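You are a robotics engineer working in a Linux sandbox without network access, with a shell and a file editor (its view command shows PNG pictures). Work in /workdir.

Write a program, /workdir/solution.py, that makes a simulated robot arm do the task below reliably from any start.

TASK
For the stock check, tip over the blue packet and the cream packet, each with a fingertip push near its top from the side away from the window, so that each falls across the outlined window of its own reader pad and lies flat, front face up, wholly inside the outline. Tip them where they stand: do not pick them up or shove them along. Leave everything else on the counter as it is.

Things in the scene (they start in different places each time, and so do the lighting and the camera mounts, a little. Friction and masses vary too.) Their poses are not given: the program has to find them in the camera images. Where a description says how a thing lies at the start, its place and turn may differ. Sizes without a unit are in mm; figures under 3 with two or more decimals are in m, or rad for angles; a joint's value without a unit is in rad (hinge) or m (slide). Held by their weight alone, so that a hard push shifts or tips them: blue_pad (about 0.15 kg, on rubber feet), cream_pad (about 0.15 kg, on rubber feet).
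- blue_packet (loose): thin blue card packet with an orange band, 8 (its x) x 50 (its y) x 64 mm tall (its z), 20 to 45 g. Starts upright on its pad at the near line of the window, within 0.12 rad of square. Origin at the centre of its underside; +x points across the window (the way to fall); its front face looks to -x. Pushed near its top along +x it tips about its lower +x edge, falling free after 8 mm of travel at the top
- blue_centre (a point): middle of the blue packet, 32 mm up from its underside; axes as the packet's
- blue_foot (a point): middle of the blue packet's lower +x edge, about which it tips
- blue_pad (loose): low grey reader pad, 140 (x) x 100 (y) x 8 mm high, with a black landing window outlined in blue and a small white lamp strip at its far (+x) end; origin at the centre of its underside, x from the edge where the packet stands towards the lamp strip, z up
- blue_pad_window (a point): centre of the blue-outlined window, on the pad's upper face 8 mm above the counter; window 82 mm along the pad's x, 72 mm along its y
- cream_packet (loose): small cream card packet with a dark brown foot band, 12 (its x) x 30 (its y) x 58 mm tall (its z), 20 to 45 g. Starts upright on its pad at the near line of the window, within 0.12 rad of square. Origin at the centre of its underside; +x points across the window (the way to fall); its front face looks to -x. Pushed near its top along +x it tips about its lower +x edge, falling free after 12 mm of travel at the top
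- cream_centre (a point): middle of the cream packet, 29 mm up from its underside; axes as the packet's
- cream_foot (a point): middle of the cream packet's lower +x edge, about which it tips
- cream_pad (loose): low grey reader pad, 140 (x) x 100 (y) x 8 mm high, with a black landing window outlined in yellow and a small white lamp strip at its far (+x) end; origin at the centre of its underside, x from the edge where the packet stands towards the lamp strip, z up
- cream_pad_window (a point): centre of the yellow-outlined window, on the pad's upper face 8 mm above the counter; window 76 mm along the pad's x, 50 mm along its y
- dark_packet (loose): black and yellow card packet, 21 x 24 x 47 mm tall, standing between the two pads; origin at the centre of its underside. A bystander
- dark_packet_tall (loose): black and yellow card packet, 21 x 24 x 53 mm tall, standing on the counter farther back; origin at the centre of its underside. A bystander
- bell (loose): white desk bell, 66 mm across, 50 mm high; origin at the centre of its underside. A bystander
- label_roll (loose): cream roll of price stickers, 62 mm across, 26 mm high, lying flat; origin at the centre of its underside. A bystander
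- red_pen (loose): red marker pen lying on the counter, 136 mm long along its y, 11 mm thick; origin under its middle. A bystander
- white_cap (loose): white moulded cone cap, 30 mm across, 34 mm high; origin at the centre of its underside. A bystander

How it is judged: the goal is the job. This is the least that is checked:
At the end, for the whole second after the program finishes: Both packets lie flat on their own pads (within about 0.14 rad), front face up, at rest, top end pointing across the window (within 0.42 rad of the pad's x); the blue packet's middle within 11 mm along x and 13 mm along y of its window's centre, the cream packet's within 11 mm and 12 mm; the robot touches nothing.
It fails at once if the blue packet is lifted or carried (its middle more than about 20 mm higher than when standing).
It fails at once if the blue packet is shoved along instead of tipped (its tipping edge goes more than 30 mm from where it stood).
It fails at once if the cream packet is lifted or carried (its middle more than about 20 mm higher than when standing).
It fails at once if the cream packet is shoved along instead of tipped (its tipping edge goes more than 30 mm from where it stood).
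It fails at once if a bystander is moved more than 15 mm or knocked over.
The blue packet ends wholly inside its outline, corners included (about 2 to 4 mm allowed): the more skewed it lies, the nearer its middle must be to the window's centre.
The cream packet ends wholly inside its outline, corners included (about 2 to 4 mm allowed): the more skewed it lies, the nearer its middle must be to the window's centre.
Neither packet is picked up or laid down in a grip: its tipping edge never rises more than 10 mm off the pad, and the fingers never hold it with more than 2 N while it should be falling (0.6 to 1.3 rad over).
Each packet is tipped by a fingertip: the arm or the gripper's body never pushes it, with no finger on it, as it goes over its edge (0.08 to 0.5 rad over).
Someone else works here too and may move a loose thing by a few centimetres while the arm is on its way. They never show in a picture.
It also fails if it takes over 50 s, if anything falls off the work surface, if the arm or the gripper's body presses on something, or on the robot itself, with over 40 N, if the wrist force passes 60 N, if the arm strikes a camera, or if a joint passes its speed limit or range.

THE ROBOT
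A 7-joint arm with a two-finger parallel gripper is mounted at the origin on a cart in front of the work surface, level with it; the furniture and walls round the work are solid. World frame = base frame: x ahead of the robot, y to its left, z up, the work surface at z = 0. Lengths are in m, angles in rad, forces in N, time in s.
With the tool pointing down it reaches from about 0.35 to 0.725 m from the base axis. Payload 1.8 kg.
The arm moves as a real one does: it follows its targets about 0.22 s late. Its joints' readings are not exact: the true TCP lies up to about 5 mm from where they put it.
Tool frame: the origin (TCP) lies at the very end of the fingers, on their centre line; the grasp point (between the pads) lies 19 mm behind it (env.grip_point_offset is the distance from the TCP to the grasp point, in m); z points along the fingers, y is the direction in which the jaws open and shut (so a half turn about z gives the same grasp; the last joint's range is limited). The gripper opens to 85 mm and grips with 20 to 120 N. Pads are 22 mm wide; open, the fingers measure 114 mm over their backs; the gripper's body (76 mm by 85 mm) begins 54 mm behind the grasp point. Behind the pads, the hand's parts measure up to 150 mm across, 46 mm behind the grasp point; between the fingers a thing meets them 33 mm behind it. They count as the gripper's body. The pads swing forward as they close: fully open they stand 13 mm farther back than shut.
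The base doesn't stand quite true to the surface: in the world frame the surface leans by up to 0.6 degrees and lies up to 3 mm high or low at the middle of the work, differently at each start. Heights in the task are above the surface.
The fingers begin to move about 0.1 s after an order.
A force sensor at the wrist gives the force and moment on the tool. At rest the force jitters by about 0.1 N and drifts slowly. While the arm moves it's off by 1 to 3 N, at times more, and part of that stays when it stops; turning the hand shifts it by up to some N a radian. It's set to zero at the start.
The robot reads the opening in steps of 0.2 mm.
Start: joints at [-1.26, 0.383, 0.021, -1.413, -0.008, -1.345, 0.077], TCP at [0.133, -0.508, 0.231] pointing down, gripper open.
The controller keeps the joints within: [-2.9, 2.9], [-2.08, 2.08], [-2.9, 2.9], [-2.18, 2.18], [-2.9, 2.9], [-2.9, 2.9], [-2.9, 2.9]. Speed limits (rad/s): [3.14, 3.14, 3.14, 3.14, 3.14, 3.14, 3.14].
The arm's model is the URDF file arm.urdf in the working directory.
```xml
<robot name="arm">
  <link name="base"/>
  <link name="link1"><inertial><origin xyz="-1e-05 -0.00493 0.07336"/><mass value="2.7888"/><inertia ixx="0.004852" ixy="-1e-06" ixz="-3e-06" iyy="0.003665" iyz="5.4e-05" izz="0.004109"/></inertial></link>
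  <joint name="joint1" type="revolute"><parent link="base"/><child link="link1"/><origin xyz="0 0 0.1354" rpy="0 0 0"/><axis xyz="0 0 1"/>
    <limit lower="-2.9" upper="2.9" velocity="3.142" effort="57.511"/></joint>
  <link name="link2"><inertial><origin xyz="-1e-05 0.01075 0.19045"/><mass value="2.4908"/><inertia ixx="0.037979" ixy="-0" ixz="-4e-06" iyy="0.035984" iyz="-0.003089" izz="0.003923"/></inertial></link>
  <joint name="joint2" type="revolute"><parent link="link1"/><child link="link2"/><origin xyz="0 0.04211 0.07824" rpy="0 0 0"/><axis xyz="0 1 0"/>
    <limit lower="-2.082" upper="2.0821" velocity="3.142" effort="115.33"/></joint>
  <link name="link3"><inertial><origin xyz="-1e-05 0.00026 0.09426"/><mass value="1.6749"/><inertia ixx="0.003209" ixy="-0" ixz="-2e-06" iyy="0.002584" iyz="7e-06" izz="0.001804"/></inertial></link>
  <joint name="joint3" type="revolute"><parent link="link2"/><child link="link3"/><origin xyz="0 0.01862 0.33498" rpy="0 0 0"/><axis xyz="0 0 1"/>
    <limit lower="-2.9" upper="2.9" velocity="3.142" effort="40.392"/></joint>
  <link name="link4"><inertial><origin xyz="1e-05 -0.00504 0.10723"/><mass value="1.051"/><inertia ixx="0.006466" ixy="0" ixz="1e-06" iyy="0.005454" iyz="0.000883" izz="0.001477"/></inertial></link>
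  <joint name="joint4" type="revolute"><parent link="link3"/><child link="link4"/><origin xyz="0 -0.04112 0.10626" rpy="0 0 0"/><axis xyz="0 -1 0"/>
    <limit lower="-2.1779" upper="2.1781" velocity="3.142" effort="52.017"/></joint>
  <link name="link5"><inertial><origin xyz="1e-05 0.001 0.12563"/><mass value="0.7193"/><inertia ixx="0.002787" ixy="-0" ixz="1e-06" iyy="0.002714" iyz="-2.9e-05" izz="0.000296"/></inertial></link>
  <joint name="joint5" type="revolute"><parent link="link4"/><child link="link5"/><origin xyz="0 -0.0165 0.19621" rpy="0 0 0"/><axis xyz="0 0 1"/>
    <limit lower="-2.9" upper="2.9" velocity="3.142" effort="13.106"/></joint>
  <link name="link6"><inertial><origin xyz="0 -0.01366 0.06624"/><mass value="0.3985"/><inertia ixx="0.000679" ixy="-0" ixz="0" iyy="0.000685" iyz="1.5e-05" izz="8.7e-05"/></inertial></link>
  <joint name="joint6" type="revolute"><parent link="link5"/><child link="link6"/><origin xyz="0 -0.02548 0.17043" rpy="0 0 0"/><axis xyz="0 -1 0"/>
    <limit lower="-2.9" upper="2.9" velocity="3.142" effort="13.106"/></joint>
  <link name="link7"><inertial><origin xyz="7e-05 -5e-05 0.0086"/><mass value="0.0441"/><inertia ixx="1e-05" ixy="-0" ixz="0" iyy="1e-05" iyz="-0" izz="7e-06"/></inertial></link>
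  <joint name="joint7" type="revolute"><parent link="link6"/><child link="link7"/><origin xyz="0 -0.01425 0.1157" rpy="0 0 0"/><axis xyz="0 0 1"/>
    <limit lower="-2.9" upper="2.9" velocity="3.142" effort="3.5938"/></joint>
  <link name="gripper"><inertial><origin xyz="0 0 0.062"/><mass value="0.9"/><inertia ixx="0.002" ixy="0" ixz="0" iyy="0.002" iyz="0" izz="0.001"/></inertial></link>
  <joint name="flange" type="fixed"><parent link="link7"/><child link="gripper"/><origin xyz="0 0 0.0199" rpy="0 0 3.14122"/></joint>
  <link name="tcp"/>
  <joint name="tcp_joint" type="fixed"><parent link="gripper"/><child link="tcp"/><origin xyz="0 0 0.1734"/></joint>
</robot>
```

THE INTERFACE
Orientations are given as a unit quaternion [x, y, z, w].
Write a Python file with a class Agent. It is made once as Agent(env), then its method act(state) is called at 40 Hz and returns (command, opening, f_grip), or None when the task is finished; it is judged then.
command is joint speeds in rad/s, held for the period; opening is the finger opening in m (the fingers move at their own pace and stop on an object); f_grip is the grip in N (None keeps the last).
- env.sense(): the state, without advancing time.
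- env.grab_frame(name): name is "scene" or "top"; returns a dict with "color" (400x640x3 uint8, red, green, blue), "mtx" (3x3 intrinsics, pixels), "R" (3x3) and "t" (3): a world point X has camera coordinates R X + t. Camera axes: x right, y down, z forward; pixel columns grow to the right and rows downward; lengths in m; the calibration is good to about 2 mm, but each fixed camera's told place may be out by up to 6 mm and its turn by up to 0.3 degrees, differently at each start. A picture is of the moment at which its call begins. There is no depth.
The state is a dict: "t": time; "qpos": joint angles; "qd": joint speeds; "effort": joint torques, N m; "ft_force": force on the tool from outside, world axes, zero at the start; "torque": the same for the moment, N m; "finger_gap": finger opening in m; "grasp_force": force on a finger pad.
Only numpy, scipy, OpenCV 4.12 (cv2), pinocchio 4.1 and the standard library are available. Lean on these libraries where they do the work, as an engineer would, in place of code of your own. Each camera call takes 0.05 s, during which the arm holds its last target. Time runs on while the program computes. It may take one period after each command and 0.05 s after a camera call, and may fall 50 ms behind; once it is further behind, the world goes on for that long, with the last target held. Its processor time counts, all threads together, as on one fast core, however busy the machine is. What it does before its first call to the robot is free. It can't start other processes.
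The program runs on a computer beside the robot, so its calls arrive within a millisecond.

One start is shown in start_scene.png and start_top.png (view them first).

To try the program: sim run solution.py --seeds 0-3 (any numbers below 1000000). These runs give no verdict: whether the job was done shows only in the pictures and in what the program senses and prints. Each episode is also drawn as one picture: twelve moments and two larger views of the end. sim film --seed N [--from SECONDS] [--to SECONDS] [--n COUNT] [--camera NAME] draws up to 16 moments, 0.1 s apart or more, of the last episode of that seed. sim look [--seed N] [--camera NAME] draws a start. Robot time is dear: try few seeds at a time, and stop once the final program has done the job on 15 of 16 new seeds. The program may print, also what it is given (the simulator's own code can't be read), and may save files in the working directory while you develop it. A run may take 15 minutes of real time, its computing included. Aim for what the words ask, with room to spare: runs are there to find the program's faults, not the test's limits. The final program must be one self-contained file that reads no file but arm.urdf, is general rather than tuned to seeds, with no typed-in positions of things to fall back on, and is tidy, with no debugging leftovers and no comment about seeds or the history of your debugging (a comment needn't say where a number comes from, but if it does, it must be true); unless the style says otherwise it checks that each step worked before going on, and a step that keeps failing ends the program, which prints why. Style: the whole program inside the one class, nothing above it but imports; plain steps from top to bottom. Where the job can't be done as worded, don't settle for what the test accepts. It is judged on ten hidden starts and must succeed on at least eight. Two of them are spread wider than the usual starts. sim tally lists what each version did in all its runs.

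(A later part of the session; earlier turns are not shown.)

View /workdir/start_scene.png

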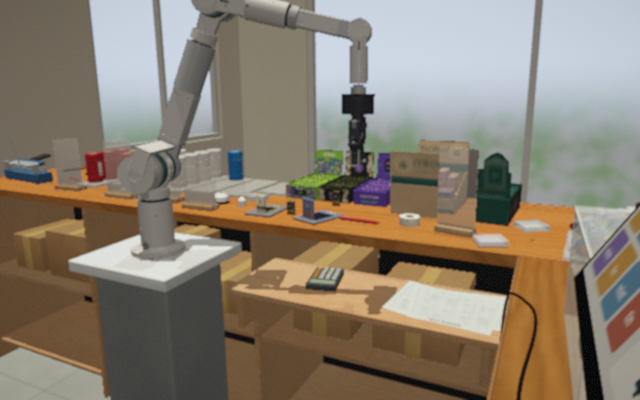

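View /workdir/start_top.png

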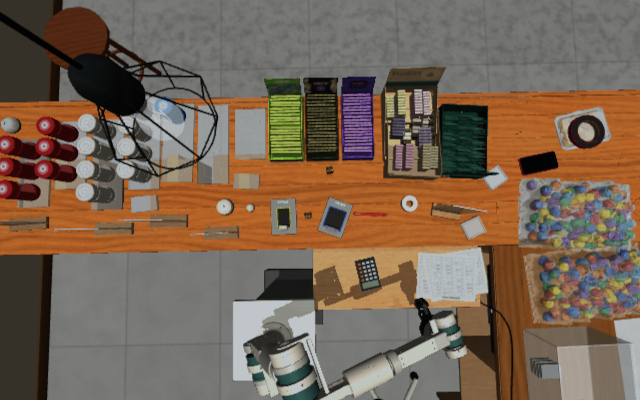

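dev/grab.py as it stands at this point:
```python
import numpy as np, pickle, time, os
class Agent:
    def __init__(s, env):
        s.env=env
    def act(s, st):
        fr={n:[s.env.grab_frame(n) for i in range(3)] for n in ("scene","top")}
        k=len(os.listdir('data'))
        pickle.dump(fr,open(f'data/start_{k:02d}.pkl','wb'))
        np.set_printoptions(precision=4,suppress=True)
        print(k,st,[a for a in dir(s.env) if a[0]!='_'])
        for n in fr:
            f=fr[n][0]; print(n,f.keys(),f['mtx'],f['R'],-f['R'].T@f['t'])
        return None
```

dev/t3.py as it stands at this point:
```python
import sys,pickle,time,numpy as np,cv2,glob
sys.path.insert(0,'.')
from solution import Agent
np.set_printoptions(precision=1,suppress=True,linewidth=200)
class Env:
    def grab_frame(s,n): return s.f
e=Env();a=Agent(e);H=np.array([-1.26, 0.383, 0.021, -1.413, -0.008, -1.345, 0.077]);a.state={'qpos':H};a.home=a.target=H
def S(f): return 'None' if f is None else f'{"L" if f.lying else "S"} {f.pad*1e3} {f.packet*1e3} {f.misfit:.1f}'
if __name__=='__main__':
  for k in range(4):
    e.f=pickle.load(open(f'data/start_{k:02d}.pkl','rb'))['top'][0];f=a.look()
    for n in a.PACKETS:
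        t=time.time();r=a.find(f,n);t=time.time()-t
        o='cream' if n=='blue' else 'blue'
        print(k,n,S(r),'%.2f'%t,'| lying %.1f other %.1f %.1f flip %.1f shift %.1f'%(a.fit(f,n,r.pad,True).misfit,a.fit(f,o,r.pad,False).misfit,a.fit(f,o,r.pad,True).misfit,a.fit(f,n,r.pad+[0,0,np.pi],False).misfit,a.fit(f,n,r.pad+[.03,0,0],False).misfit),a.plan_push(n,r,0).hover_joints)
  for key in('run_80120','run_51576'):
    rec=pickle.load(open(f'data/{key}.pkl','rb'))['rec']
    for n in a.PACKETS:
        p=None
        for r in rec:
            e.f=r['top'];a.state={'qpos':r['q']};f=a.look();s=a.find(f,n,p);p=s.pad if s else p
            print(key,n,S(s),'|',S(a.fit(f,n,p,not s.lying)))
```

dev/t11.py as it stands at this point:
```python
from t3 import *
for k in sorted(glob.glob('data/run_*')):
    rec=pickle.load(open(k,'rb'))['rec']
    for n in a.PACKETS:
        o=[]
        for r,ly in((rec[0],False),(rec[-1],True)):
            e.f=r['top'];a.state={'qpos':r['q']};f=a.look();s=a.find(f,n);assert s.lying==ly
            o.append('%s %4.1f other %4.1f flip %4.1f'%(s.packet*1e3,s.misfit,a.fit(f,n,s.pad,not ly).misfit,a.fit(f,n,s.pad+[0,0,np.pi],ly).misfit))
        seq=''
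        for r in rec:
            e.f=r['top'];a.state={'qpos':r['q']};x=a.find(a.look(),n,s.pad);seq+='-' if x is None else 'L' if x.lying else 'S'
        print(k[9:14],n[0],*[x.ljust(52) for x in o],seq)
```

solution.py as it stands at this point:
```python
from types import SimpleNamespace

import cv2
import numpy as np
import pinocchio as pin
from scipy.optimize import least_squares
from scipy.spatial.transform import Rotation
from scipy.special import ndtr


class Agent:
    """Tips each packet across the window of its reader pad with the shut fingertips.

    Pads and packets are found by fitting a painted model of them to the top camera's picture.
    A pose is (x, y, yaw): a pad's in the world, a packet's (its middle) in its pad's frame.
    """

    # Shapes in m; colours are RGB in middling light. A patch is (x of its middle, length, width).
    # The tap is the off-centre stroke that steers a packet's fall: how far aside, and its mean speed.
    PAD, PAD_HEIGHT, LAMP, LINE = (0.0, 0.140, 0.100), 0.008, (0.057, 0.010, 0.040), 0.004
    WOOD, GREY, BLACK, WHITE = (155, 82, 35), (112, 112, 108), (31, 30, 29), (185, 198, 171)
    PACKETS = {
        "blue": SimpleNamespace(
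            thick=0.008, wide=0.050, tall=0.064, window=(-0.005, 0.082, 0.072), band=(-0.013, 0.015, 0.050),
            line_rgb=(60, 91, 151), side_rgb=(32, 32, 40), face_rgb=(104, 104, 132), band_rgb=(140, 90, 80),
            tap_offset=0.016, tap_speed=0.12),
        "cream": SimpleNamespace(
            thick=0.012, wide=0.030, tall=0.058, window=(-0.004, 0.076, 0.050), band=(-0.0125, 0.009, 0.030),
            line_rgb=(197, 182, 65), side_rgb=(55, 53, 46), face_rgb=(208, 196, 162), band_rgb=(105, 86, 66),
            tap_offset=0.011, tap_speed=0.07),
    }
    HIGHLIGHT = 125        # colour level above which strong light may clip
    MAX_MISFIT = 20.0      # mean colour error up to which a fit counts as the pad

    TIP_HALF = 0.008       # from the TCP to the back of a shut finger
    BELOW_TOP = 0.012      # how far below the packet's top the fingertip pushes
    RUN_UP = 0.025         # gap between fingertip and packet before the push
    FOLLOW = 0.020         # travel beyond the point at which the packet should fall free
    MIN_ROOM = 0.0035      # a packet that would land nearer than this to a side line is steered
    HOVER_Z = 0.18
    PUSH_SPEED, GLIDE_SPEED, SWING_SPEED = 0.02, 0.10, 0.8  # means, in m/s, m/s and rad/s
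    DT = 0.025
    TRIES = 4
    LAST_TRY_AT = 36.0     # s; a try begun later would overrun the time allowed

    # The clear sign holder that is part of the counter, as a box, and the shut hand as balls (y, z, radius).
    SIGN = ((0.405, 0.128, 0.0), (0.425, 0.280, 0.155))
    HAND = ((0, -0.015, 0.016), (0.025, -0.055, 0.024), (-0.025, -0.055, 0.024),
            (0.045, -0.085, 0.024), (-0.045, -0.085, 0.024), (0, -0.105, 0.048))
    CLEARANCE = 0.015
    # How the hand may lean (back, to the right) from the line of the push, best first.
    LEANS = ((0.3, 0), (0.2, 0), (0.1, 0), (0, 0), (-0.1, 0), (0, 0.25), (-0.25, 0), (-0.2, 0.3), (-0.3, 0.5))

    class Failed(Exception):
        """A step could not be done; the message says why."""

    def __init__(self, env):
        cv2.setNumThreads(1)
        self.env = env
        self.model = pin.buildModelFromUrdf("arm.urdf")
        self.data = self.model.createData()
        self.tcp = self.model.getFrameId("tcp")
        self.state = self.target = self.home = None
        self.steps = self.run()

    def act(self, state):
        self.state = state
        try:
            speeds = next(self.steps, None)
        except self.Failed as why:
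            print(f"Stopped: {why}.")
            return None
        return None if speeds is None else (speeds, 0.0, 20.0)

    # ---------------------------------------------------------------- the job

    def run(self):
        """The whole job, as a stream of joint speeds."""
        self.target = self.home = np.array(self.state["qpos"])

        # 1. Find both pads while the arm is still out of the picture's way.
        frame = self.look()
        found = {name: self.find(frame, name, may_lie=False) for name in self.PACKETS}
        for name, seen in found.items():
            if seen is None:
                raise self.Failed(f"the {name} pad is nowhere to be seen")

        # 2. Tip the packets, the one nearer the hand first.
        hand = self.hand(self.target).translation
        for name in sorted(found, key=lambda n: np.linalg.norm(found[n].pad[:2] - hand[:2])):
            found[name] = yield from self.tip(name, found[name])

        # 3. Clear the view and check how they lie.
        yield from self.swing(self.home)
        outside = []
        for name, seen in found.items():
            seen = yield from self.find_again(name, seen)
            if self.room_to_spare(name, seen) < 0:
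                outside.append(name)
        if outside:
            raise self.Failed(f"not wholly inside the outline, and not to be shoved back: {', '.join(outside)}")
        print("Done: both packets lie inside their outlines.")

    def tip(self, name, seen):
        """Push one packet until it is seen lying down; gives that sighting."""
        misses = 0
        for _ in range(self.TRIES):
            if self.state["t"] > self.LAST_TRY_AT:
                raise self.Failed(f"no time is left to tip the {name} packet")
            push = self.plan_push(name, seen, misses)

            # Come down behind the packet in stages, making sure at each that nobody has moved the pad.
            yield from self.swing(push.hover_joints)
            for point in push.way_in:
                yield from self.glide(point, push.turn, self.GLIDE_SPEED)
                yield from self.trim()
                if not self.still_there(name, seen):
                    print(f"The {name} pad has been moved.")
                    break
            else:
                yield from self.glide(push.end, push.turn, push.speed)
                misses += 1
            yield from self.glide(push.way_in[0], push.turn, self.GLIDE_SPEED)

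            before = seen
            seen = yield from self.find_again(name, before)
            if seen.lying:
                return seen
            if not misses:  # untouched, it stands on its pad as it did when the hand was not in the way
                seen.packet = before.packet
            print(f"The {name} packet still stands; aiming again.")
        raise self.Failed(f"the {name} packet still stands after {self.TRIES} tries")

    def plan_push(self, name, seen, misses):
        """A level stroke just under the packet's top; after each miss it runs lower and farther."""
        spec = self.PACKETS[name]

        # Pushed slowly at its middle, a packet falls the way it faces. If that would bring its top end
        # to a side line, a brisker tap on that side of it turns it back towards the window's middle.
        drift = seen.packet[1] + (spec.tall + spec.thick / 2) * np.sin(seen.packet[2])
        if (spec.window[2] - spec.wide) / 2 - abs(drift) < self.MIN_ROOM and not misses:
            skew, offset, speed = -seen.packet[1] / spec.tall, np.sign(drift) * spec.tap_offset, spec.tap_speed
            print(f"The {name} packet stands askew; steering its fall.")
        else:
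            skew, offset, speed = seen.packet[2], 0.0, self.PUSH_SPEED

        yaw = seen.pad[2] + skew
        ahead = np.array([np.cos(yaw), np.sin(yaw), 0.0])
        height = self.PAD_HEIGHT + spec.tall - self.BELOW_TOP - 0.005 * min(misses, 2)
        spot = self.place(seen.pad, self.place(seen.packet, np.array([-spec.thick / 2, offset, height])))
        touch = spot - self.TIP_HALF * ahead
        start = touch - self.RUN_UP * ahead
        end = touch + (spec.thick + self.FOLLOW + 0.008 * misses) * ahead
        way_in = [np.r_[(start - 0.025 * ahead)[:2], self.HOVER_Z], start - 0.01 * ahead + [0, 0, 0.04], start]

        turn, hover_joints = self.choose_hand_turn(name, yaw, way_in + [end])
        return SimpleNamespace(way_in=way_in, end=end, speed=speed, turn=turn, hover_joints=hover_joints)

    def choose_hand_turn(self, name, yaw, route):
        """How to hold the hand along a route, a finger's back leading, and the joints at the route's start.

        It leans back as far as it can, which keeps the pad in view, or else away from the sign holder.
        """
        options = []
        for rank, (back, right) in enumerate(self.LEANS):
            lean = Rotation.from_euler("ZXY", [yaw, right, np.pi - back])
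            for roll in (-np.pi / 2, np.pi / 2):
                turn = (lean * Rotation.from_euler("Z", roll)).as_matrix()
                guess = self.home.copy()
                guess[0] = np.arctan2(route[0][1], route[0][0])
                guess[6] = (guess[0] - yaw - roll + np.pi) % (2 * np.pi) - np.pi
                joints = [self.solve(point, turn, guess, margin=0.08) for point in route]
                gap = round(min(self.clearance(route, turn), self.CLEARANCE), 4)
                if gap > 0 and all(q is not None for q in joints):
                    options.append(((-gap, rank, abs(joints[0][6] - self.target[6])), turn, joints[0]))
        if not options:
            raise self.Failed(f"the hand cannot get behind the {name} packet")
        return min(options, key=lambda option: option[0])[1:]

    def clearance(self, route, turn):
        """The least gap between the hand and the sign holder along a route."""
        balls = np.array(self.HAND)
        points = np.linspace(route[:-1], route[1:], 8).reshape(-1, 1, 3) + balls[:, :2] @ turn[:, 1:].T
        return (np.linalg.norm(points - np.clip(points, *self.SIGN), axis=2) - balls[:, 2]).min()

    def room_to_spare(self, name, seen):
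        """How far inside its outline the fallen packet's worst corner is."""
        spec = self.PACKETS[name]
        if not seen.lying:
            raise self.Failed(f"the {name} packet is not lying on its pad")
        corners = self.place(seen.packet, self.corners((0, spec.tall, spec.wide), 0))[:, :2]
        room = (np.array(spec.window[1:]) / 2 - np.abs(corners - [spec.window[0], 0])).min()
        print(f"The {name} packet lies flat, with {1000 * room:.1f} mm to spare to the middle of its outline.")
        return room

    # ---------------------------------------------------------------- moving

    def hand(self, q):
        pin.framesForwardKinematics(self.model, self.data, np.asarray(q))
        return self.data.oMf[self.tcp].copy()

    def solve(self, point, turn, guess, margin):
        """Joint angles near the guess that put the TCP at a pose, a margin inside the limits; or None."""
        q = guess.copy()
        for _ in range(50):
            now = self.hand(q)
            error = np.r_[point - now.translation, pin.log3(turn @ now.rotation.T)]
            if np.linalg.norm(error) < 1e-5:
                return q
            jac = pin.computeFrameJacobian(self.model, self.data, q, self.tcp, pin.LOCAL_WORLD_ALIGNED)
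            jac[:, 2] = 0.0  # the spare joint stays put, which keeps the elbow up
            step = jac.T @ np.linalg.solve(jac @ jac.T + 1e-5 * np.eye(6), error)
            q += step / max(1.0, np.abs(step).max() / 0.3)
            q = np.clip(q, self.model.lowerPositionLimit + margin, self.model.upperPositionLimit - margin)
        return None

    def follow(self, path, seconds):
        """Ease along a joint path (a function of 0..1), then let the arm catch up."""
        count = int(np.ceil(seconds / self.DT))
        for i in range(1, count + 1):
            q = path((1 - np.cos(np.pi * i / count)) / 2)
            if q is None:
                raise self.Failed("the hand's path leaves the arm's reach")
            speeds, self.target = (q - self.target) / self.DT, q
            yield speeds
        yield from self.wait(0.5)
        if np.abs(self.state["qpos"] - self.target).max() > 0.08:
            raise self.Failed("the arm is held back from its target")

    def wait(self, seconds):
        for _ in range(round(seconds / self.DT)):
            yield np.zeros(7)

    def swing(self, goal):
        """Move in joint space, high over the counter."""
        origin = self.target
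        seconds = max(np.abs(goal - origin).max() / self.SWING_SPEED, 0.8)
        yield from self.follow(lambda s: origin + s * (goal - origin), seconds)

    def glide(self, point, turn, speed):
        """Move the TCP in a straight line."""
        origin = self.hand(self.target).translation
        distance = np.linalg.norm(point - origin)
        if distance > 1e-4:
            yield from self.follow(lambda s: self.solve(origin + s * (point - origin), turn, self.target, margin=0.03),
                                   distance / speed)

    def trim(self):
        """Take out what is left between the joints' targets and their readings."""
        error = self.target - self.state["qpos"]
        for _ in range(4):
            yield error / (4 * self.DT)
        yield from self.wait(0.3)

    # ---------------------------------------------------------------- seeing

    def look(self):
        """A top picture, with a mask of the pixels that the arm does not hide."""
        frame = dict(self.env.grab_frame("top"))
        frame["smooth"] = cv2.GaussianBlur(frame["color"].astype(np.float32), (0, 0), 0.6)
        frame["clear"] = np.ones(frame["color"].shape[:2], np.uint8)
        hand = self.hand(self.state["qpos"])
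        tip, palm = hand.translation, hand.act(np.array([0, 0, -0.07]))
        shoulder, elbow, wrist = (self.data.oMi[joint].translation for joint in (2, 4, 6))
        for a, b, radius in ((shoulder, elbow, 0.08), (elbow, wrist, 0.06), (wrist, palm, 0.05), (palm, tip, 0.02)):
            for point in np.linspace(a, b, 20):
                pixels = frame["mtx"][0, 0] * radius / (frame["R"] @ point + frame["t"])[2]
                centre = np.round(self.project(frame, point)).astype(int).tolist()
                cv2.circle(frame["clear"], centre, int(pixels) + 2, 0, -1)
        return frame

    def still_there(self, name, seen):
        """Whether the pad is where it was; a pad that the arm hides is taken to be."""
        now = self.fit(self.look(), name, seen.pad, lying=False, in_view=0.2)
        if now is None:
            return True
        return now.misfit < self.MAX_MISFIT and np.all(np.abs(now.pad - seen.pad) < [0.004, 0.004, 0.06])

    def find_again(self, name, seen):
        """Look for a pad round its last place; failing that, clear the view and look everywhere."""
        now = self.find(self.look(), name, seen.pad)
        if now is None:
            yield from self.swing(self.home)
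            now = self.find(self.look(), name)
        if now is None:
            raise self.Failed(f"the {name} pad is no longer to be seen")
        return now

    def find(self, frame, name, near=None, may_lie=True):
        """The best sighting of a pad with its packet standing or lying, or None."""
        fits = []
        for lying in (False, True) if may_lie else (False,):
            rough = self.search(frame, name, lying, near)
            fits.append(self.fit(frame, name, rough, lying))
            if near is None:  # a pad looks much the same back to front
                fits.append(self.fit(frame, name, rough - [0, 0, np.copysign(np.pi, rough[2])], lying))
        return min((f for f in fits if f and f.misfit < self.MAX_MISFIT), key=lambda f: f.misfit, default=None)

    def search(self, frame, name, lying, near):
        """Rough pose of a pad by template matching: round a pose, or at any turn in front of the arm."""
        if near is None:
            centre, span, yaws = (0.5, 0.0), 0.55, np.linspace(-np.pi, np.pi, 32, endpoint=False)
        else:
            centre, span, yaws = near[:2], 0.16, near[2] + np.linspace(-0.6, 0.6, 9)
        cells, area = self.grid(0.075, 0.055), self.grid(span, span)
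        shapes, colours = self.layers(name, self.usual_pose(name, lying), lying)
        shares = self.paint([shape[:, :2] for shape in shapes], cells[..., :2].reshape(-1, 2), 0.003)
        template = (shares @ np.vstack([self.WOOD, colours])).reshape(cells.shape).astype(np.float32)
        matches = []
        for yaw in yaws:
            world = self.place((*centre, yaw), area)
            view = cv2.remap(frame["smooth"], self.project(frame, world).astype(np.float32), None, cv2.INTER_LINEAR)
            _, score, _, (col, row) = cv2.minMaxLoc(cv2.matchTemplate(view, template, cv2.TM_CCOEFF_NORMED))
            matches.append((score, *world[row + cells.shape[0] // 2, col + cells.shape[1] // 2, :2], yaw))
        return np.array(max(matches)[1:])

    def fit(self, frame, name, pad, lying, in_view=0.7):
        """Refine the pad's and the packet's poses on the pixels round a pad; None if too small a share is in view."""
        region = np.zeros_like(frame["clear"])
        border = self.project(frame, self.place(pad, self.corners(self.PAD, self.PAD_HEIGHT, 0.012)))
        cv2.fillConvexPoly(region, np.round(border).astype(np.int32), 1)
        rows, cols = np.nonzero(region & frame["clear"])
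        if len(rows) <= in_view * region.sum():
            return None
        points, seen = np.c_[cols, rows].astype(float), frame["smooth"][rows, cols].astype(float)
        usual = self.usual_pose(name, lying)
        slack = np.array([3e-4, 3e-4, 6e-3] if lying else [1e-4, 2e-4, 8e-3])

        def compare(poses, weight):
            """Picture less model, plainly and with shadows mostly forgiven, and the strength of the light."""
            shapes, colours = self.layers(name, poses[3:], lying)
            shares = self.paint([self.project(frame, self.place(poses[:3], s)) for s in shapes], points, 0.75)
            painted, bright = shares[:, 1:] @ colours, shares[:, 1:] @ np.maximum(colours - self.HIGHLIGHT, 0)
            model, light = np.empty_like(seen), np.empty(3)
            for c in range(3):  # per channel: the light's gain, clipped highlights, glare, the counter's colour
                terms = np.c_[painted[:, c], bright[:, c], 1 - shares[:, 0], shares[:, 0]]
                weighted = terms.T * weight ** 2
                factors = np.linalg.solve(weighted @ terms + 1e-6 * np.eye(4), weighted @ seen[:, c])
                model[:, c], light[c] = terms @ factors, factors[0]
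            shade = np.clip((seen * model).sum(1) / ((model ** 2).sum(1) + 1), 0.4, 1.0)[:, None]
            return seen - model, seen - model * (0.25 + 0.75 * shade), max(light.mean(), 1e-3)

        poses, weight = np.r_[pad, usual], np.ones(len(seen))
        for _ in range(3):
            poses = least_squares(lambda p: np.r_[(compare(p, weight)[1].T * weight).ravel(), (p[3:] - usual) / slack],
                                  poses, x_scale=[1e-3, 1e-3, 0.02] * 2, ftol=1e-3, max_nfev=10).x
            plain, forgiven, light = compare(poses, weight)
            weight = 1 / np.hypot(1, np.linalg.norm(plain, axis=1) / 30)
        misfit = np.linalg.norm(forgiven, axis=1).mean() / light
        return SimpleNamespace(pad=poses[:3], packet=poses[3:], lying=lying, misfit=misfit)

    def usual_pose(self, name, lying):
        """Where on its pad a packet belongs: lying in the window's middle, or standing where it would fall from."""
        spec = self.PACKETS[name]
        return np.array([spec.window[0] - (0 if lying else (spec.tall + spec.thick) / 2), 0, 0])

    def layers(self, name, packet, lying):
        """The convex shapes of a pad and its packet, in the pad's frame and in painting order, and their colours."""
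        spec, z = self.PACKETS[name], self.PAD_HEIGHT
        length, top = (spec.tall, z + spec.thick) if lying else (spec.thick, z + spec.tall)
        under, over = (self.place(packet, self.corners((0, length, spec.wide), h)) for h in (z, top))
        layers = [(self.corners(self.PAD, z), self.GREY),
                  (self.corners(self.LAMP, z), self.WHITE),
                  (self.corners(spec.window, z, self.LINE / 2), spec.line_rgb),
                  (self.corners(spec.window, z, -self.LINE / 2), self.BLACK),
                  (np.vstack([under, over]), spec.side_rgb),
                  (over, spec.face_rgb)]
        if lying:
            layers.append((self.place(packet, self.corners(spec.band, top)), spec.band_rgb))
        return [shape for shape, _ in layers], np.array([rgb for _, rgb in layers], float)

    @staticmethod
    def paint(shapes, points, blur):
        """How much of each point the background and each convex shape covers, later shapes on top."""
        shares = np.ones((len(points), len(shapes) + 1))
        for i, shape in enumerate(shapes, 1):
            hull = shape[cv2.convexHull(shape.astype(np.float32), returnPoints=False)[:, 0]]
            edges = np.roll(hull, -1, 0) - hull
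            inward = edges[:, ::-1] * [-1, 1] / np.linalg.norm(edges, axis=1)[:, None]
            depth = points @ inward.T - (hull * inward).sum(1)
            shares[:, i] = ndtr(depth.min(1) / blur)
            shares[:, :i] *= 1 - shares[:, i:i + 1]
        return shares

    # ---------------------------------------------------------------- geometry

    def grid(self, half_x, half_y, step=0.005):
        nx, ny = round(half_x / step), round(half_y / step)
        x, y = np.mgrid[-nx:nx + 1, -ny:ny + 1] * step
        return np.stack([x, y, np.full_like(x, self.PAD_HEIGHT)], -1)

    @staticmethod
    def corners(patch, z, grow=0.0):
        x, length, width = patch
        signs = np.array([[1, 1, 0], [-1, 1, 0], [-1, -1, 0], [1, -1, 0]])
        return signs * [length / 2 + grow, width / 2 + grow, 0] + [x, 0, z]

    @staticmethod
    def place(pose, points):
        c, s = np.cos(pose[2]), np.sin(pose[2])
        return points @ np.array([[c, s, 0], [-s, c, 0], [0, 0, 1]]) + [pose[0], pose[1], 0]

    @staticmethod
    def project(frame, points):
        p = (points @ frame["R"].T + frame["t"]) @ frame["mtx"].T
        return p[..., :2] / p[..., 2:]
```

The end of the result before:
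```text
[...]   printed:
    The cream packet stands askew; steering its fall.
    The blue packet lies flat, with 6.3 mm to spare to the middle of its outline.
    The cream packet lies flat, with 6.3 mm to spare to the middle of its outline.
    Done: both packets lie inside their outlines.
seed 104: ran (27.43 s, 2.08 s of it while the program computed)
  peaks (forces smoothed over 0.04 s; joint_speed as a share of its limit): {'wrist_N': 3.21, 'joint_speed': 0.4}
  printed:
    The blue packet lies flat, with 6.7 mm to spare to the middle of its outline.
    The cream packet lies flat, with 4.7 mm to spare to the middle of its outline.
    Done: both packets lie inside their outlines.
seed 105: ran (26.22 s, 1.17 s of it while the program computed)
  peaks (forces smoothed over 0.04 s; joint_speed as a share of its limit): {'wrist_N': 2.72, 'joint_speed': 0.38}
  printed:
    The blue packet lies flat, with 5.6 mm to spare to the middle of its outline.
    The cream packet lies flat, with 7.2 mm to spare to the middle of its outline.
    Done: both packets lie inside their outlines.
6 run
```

```bash
cd /workdir; sim run solution.py --seeds 106-115 | grep -v drawn; ls -t pics | head -20
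```

```text
seed 106: ran (44.65 s, 3.75 s of it while the program computed)
  peaks (forces smoothed over 0.04 s; joint_speed as a share of its limit): {'wrist_N': 2.04, 'joint_speed': 0.38}
  printed:
    The blue packet still stands; aiming again.
    The blue packet still stands; aiming again.
    The blue packet still stands; aiming again.
    Stopped: no time is left to tip the blue packet.
seed 107: ran (23.24 s, 1.79 s of it while the program computed)
  peaks (forces smoothed over 0.04 s; joint_speed as a share of its limit): {'wrist_N': 2.14, 'joint_speed': 0.39}
  printed:
    The blue packet stands askew; steering its fall.
    The blue packet lies flat, with 3.7 mm to spare to the middle of its outline.
    The cream packet lies flat, with 3.8 mm to spare to the middle of its outline.
    Done: both packets lie inside their outlines.
seed 108: ran (25.37 s, 1.5 s of it while the program computed)
  peaks (forces smoothed over 0.04 s; joint_speed as a share of its limit): {'wrist_N': 2.98, 'joint_speed': 0.39}
  printed:
    The blue packet lies flat, with 5.3 mm to spare to the middle of its outline.
    The cream packet lies flat, with 1.9 mm to spare to the middle of its outline.
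    Done: both packets lie inside their outlines.
seed 109: ran (25.67 s, 1.88 s of it while the program computed)
  peaks (forces smoothed over 0.04 s; joint_speed as a share of its limit): {'wrist_N': 2.06, 'joint_speed': 0.39}
  printed:
    The cream packet stands askew; steering its fall.
    The blue packet lies flat, with 6.5 mm to spare to the middle of its outline.
    The cream packet lies flat, with 3.1 mm to spare to the middle of its outline.
    Done: both packets lie inside their outlines.
seed 110: ran (26.14 s, 1.44 s of it while the program computed)
  peaks (forces smoothed over 0.04 s; joint_speed as a share of its limit): {'wrist_N': 3.61, 'joint_speed': 0.41}
  printed:
    The blue packet lies flat, with 6.5 mm to spare to the middle of its outline.
    The cream packet lies flat, with 7.0 mm to spare to the middle of its outline.
    Done: both packets lie inside their outlines.
seed 111: ran (26.9 s, 1.43 s of it while the program computed)
  peaks (forces smoothed over 0.04 s; joint_speed as a share of its limit): {'wrist_N': 1.35, 'joint_speed': 0.39}
  printed:
    The blue packet lies flat, with 5.9 mm to spare to the middle of its outline.
    The cream packet lies flat, with 7.1 mm to spare to the middle of its outline.
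    Done: both packets lie inside their outlines.
seed 112: ran (26.22 s, 2.1 s of it while the program computed)
  peaks (forces smoothed over 0.04 s; joint_speed as a share of its limit): {'wrist_N': 2.55, 'joint_speed': 0.4}
  printed:
    The blue packet lies flat, with 7.2 mm to spare to the middle of its outline.
    The cream packet lies flat, with 6.5 mm to spare to the middle of its outline.
    Done: both packets lie inside their outlines.
seed 113: ran (25.66 s, 1.43 s of it while the program computed)
  peaks (forces smoothed over 0.04 s; joint_speed as a share of its limit): {'wrist_N': 3.22, 'joint_speed': 0.38}
  printed:
    The blue packet lies flat, with 3.6 mm to spare to the middle of its outline.
    The cream packet lies flat, with 7.1 mm to spare to the middle of its outline.
    Done: both packets lie inside their outlines.
seed 114: ran (27.17 s, 1.5 s of it while the program computed)
  peaks (forces smoothed over 0.04 s; joint_speed as a share of its limit): {'wrist_N': 2.61, 'joint_speed': 0.4}
  printed:
    The blue packet lies flat, with 5.0 mm to spare to the middle of its outline.
    The cream packet lies flat, with 5.5 mm to spare to the middle of its outline.
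    Done: both packets lie inside their outlines.
seed 115: ran (27.45 s, 1.93 s of it while the program computed)
  peaks (forces smoothed over 0.04 s; joint_speed as a share of its limit): {'wrist_N': 1.66, 'joint_speed': 0.39}
  printed:
    The blue packet lies flat, with 3.8 mm to spare to the middle of its outline.
    The cream packet lies flat, with 5.0 mm to spare to the middle of its outline.
    Done: both packets lie inside their outlines.
10 run
film_48_115.png
film_48_114.png
film_48_113.png
film_48_112.png
film_48_111.png
film_48_110.png
film_48_109.png
film_48_108.png
film_48_107.png
film_48_106.png
film_38_105.png
film_38_104.png
film_38_103.png
film_38_102.png
film_38_101.png
film_38_100.png
film_32_10.png
film_32_9.png
film_32_8.png
film_32_7.png
```

View /workdir/pics/film_48_106.png

```bash
cd /workdir; sim film --seed 106 --from 0 --to 30 --n 16 --camera top
```

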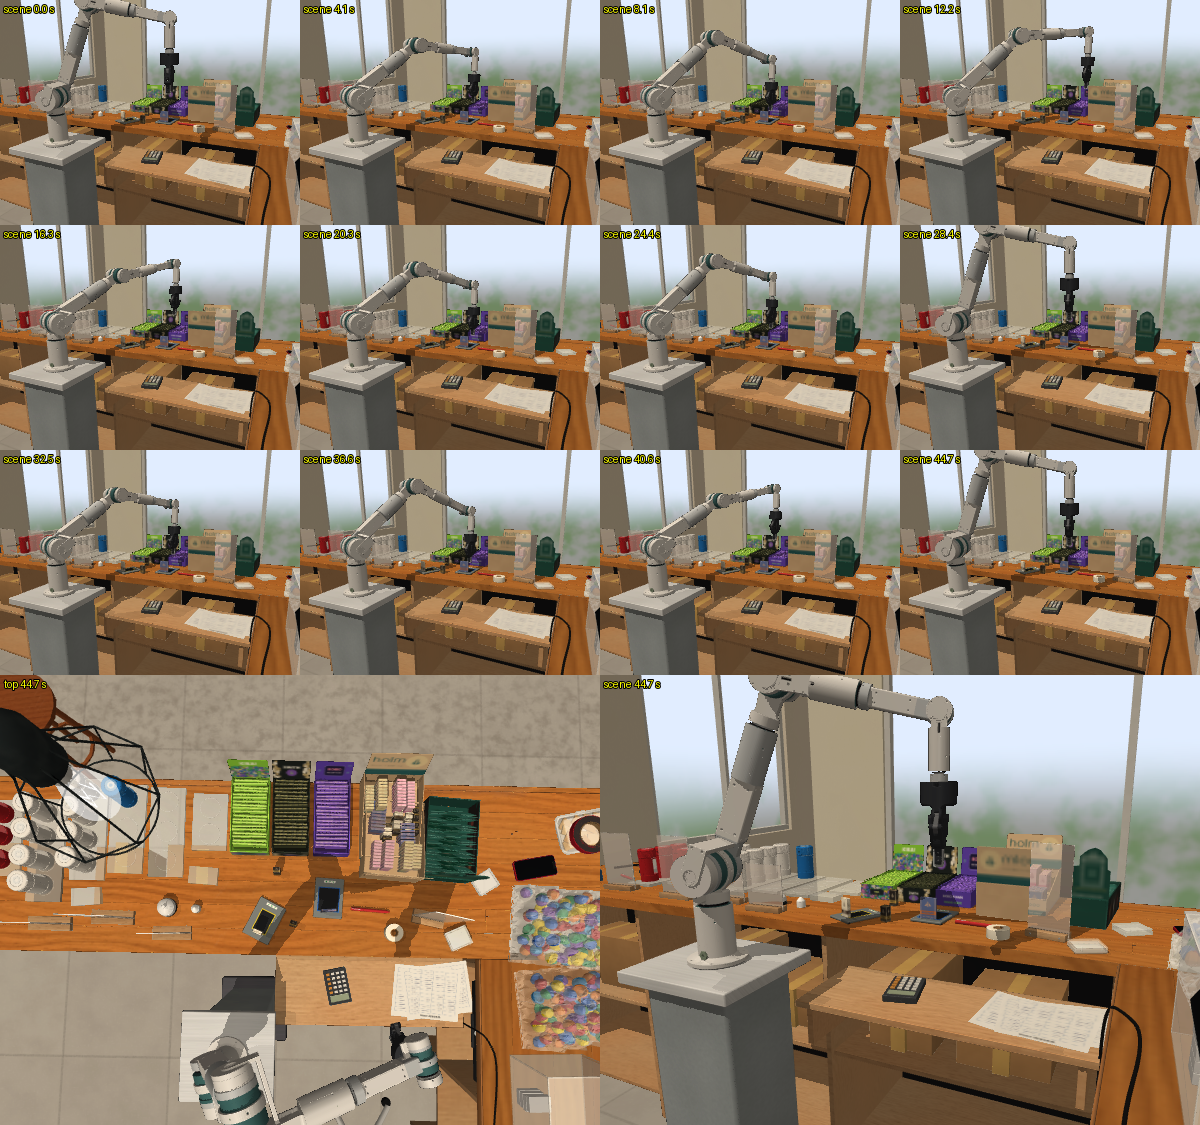

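```text
picture: /workdir/pics/part_1_106.png
```

```bash
cd /workdir; sim run dev/grab.py --seeds 106 | head -1; ls data/start*; cat > dev/t12.py <<'E'
from t3 import *
fn=sorted(glob.glob('data/start_*'))[-1]
e.f=pickle.load(open(fn,'rb'))['top'][0];f=a.look()
for n in a.PACKETS:
    r=a.search(f,n,False,None);print(n,r*1e3,S(a.fit(f,n,r,False)),'|',S(a.fit(f,n,r+[0,0,np.pi],False)))
cv2.imwrite('dev/m.png',cv2.resize(f['color'][170:250,250:380,::-1],None,fx=10,fy=10,interpolation=0))
E
python3 dev/t12.py
```

View /workdir/dev/m.png

```text
seed 106: ran (1.6 s)
data/start_00.pkl
data/start_01.pkl
data/start_02.pkl
data/start_03.pkl
data/start_15.pkl
blue [  540.   -340.  -3141.6] S [  542.5  -339.  -3190.9] [-34.2  -2.1   0.2] 18.4 | S [ 544.3 -339.3  -54.8] [-46.2  -2.4 121.5] 18.9
cream [ 456.8 -117.4 -392.7] S [ 460.7 -117.7 -464.9] [-41.7  -2.1  54.9] 16.2 | S [ 460.4 -118.  2678.9] [-37.7   2.1 -16.9] 22.2
```

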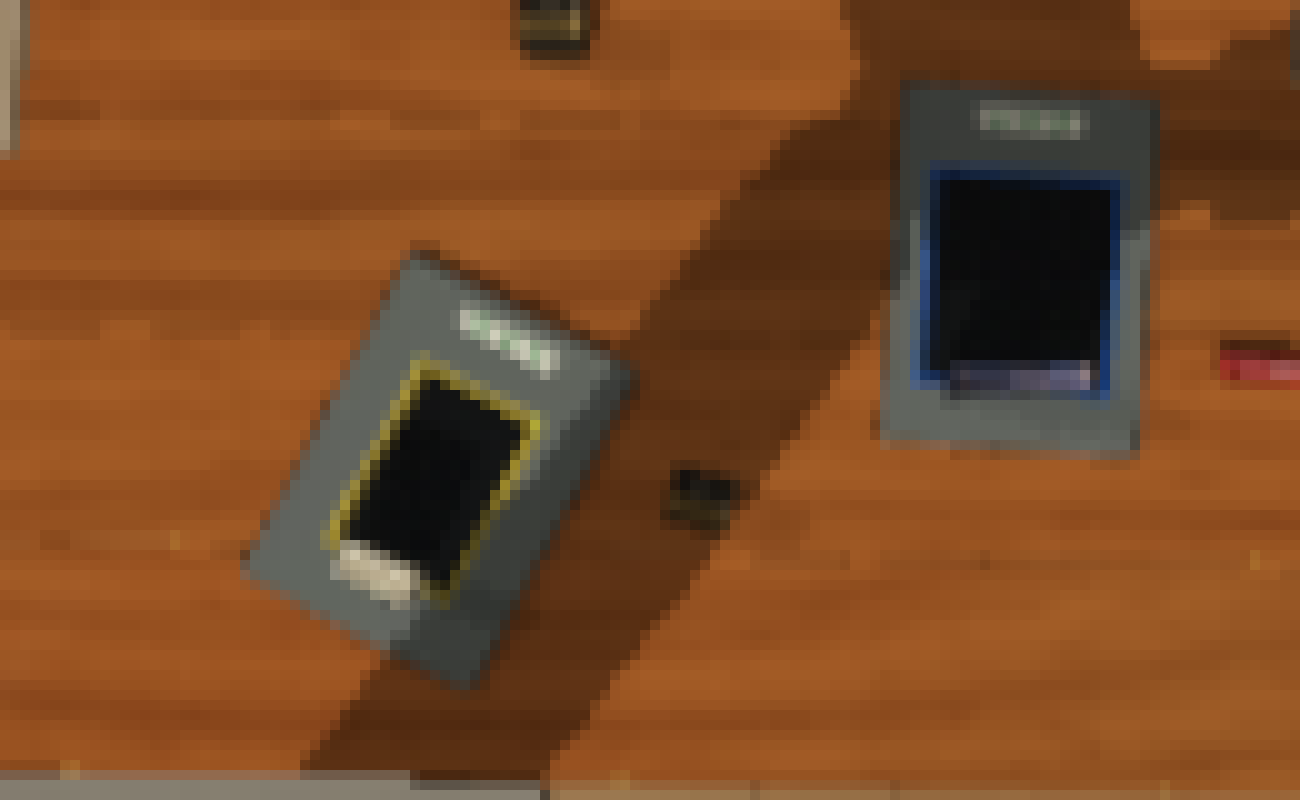

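```bash
cd /workdir; cp solution.py dev/v1.py; python3 - <<'E'
s=open('solution.py').read()
def rep(a,b):
    global s
    assert a in s,a
    s=s.replace(a,b)
rep("from scipy.spatial.transform","from scipy.spatial import cKDTree\nfrom scipy.spatial.transform")
a=s.index("        points, seen = np.c_[cols");b=s.index("    def usual_pose")
s=s[:a]+'''        points, raw = np.c_[cols, rows].astype(float), frame["smooth"][rows, cols].astype(float)
        neighbours = cKDTree(points).query(points, k=min(45, len(points)))[1]
        usual = self.usual_pose(name, lying)
        slack = np.array([3e-4, 3e-4, 6e-3] if lying else [1e-4, 2e-4, 8e-3])  # pulls the packet to its usual pose
        poses, seen, weight = np.r_[pad, usual], raw, np.ones(len(raw))

        def errors(trial):
            model, _ = self.render(frame, name, trial, lying, points, seen, weight)
            return np.r_[(self.difference(seen, model).T * weight).ravel(), (trial[3:] - usual) / slack]

        for _ in range(3):
            # Divide out broad shadows, such as the arm's, and weigh down pixels that still do not fit.
            model, _ = self.render(frame, name, poses, lying, points, seen, weight)
            shade = np.median(((raw.sum(1) + 10) / (np.abs(model).sum(1) + 10))[neighbours], axis=1)
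            lit = np.percentile(shade[model.sum(1) >= np.median(model.sum(1))], 85)
            seen = raw / np.clip(shade / lit, self.DEEPEST_SHADE, 1.0)[:, None]
            poses = least_squares(errors, poses, x_scale=[1e-3, 1e-3, 0.02] * 2, ftol=1e-3, max_nfev=10).x
            model, light = self.render(frame, name, poses, lying, points, seen, weight)
            weight = 1 / np.hypot(1, np.linalg.norm(seen - model, axis=1) / 30)
        misfit = np.linalg.norm(self.difference(seen, model), axis=1).mean() / light
        return SimpleNamespace(pad=poses[:3], packet=poses[3:], lying=lying, misfit=misfit)

    def render(self, frame, name, poses, lying, points, seen, weight):
        """The model's colours at some pixels, lit so as to match those seen, and the strength of that light."""
        shapes, colours = self.layers(name, poses[3:], lying)
        shares = self.paint([self.project(frame, self.place(poses[:3], shape)) for shape in shapes], points, 0.75)
        painted, bright = shares[:, 1:] @ colours, shares[:, 1:] @ np.maximum(colours - self.HIGHLIGHT, 0)
        model, light = np.empty_like(seen), np.empty(3)
        for c in range(3):  # per channel: the light's gain, clipped highlights, glare, the counter's colour
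            terms = np.c_[painted[:, c], bright[:, c], 1 - shares[:, 0], shares[:, 0]]
            weighted = terms.T * weight ** 2
            factors = np.linalg.solve(weighted @ terms + 1e-6 * np.eye(4), weighted @ seen[:, c])
            model[:, c], light[c] = terms @ factors, factors[0]
        return model, max(light.mean(), 1e-3)

    def difference(self, seen, model):
        """Picture less model; darkening that a small shadow could explain counts only a quarter."""
        shade = np.clip((seen * model).sum(1) / ((model ** 2).sum(1) + 1), self.DEEPEST_SHADE, 1.0)
        return seen - model * (0.25 + 0.75 * shade[:, None])

'''+s[b:]
rep("    MAX_MISFIT =","    DEEPEST_SHADE = 0.4    # share of the light that is left in a shadow, at least\n    MAX_MISFIT =")
open('solution.py','w').write(s)
E
python3 dev/t12.py
cat > dev/t13.py <<'E'
from t3 import *
from multiprocessing import Pool
import importlib
A=importlib.import_module(sys.argv[1]).Agent
def job(z):
    i,(k,j)=z
    b=A(e);rng=np.random.default_rng(i)
    r=pickle.load(open(k,'rb'))['rec'][j];b.state=a.state={'qpos':r['q']};out=[]
    for n in a.PACKETS:
        e.f=r['top'];t=a.find(a.look(),n)
        for rep in range(4):
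            c=a.project(e.f,np.r_[t.pad[:2],0]);th=rng.uniform(0,6.3);v,u=np.mgrid[:400,:640]
            d=(u-c[0])*np.cos(th)+(v-c[1])*np.sin(th)-rng.uniform(-18,18)
            m=cv2.GaussianBlur(((d>0)&(d<rng.uniform(12,60))).astype('f4'),(0,0),.5)[...,None]
            e.f=dict(r['top'],color=(r['top']['color']*(1-m*rng.uniform(.35,.58))).astype('u1'));f=b.look()
            t0=time.time();s=b.find(f,n,may_lie=False) if j==0 and rep<3 else b.find(f,n,t.pad);t0=time.time()-t0
            ok=s is not None and s.lying==t.lying and np.hypot(*(s.pad-t.pad)[:2])<.003 and np.cos(s.pad[2]-t.pad[2])>.999
            fl=b.fit(f,n,t.pad+[0,0,np.pi],t.lying).misfit; ot=b.fit(f,n,t.pad,not t.lying).misfit
            if not ok: print('BAD',k,j,n,S(s),S(t))
            else: out.append((s.misfit,fl/s.misfit,ot/s.misfit,abs((s.packet-t.packet)@[0,1,.066 if j==0 else .03])*1e3,t0))
    return out
R=np.vstack([x for x in Pool(4).map(job,list(enumerate((k,j) for k in sorted(glob.glob('data/run_*')) for j in(0,-1)))) if x])
np.set_printoptions(precision=2);print(len(R),'misfit flip other drift time\n',np.percentile(R,[0,5,50,95,100],axis=0))
E
export OMP_NUM_THREADS=1 OPENBLAS_NUM_THREADS=1; python3 dev/t13.py v1 | tail -9; python3 dev/t13.py solution
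```

```text
blue [  540.   -340.  -3141.6] S [  542.2  -339.  -3195.8] [-33.7  -1.5  18. ] 8.5 | S [ 542.8 -339.1  -57.9] [-45.4  -0.6  96.6] 5.7
cream [ 456.8 -117.4 -392.7] S [ 461.1 -117.9 -464.2] [-42.   -2.3  64.7] 5.7 | S [ 461.2 -118.1 2675. ] [-37.1   2.8  -4.3] 12.2
BAD data/run_85178.pkl 0 cream L [ 496.9   13.6 -690.5] [ -3.3 -38.2  58. ] 12.1 S [ 496.2   13.  -685.9] [-37.    3.4 -18.2] 4.6
BAD data/run_85178.pkl -1 cream None L [ 496.2   13.  -685.8] [ -1.6   2.5 -30.6] 4.9
BAD data/run_85178.pkl -1 cream None L [ 496.2   13.  -685.8] [ -1.6   2.5 -30.6] 4.9
93 misfit flip other drift time
 [[   5.67    1.03    1.1     0.      0.22]
 [   6.7     1.17    1.3     0.02    0.3 ]
 [  12.72    1.7     2.67    0.41    0.48]
 [  18.49    2.77   53.08   10.19    0.88]
 [  19.9     3.02 1643.48   28.06    0.97]]
BAD data/run_74679.pkl 0 cream S [ 455.3 -345.9  120.9] [-42.5  -2.2 -68. ] 13.1 S [ 526.9 -128.4 -508.9] [-40.2   2.5 -33. ] 5.4
BAD data/run_85024.pkl 0 cream S [ 565.4 -278.9  415.5] [ -42.5    9.  -126. ] 11.2 S [506.2 -14.8 621.6] [-37.2   4.3 -49.2] 4.8
BAD data/run_51576.pkl 0 cream S [529.8 -59.3 285.5] [-44.   -5.3 104.5] 12.5 S [ 547.7 -307.2 -358.2] [-37.9  -0.8  64.1] 5.8
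BAD data/run_80373.pkl 0 cream S [ 475.4 -363.8 -191.3] [-40.8   1.7  91.9] 11.5 S [ 550.9 -120.4  400.7] [-39.9   2.3  37.9] 4.9
BAD data/run_85178.pkl 0 blue None S [ 557.  -369.6 -324.6] [-38.5   1.4 -14.4] 6.1
BAD data/run_85178.pkl 0 cream S [ 557.  -369.3 -325.4] [-39.8   2.2 -10.4] 13.8 S [ 496.2   13.  -685.9] [-37.    3.4 -18.2] 4.6
BAD data/run_25057.pkl 0 cream S [ 511.8 -160.7   66.2] [-45.7   2.9 -56.5] 13.8 S [ 582.7 -377.4  149.3] [-38.5  -1.1  43.1] 6.4
BAD data/run_25057.pkl 0 cream S [ 511.7 -160.7   66.4] [-43.6   1.9  -6.3] 15.2 S [ 582.7 -377.4  149.3] [-38.5  -1.1  43.1] 6.4
BAD data/run_80120.pkl 0 cream S [ 482.1   20.1 -730.5] [-41.   -4.4  80.1] 12.8 S [ 463.3 -229.1  339.9] [-42.4   2.8  84.8] 4.6
BAD data/run_98314.pkl -1 blue S [ 567.7  -90.8 -613.8] [-44.7  -2.9  91.7] 16.5 L [ 567.8  -90.6 -613.8] [ -3.5  -0.2 -25.9] 6.9
166 misfit flip other drift time
 [[   4.52    1.08    1.1     0.      0.24]
 [   4.94    1.26    1.44    0.01    0.31]
 [   6.68    2.06    2.45    0.22    0.52]
 [  13.28    3.5    30.41    1.9     0.92]
 [  17.37    5.8  2274.88    6.52    1.01]]
```

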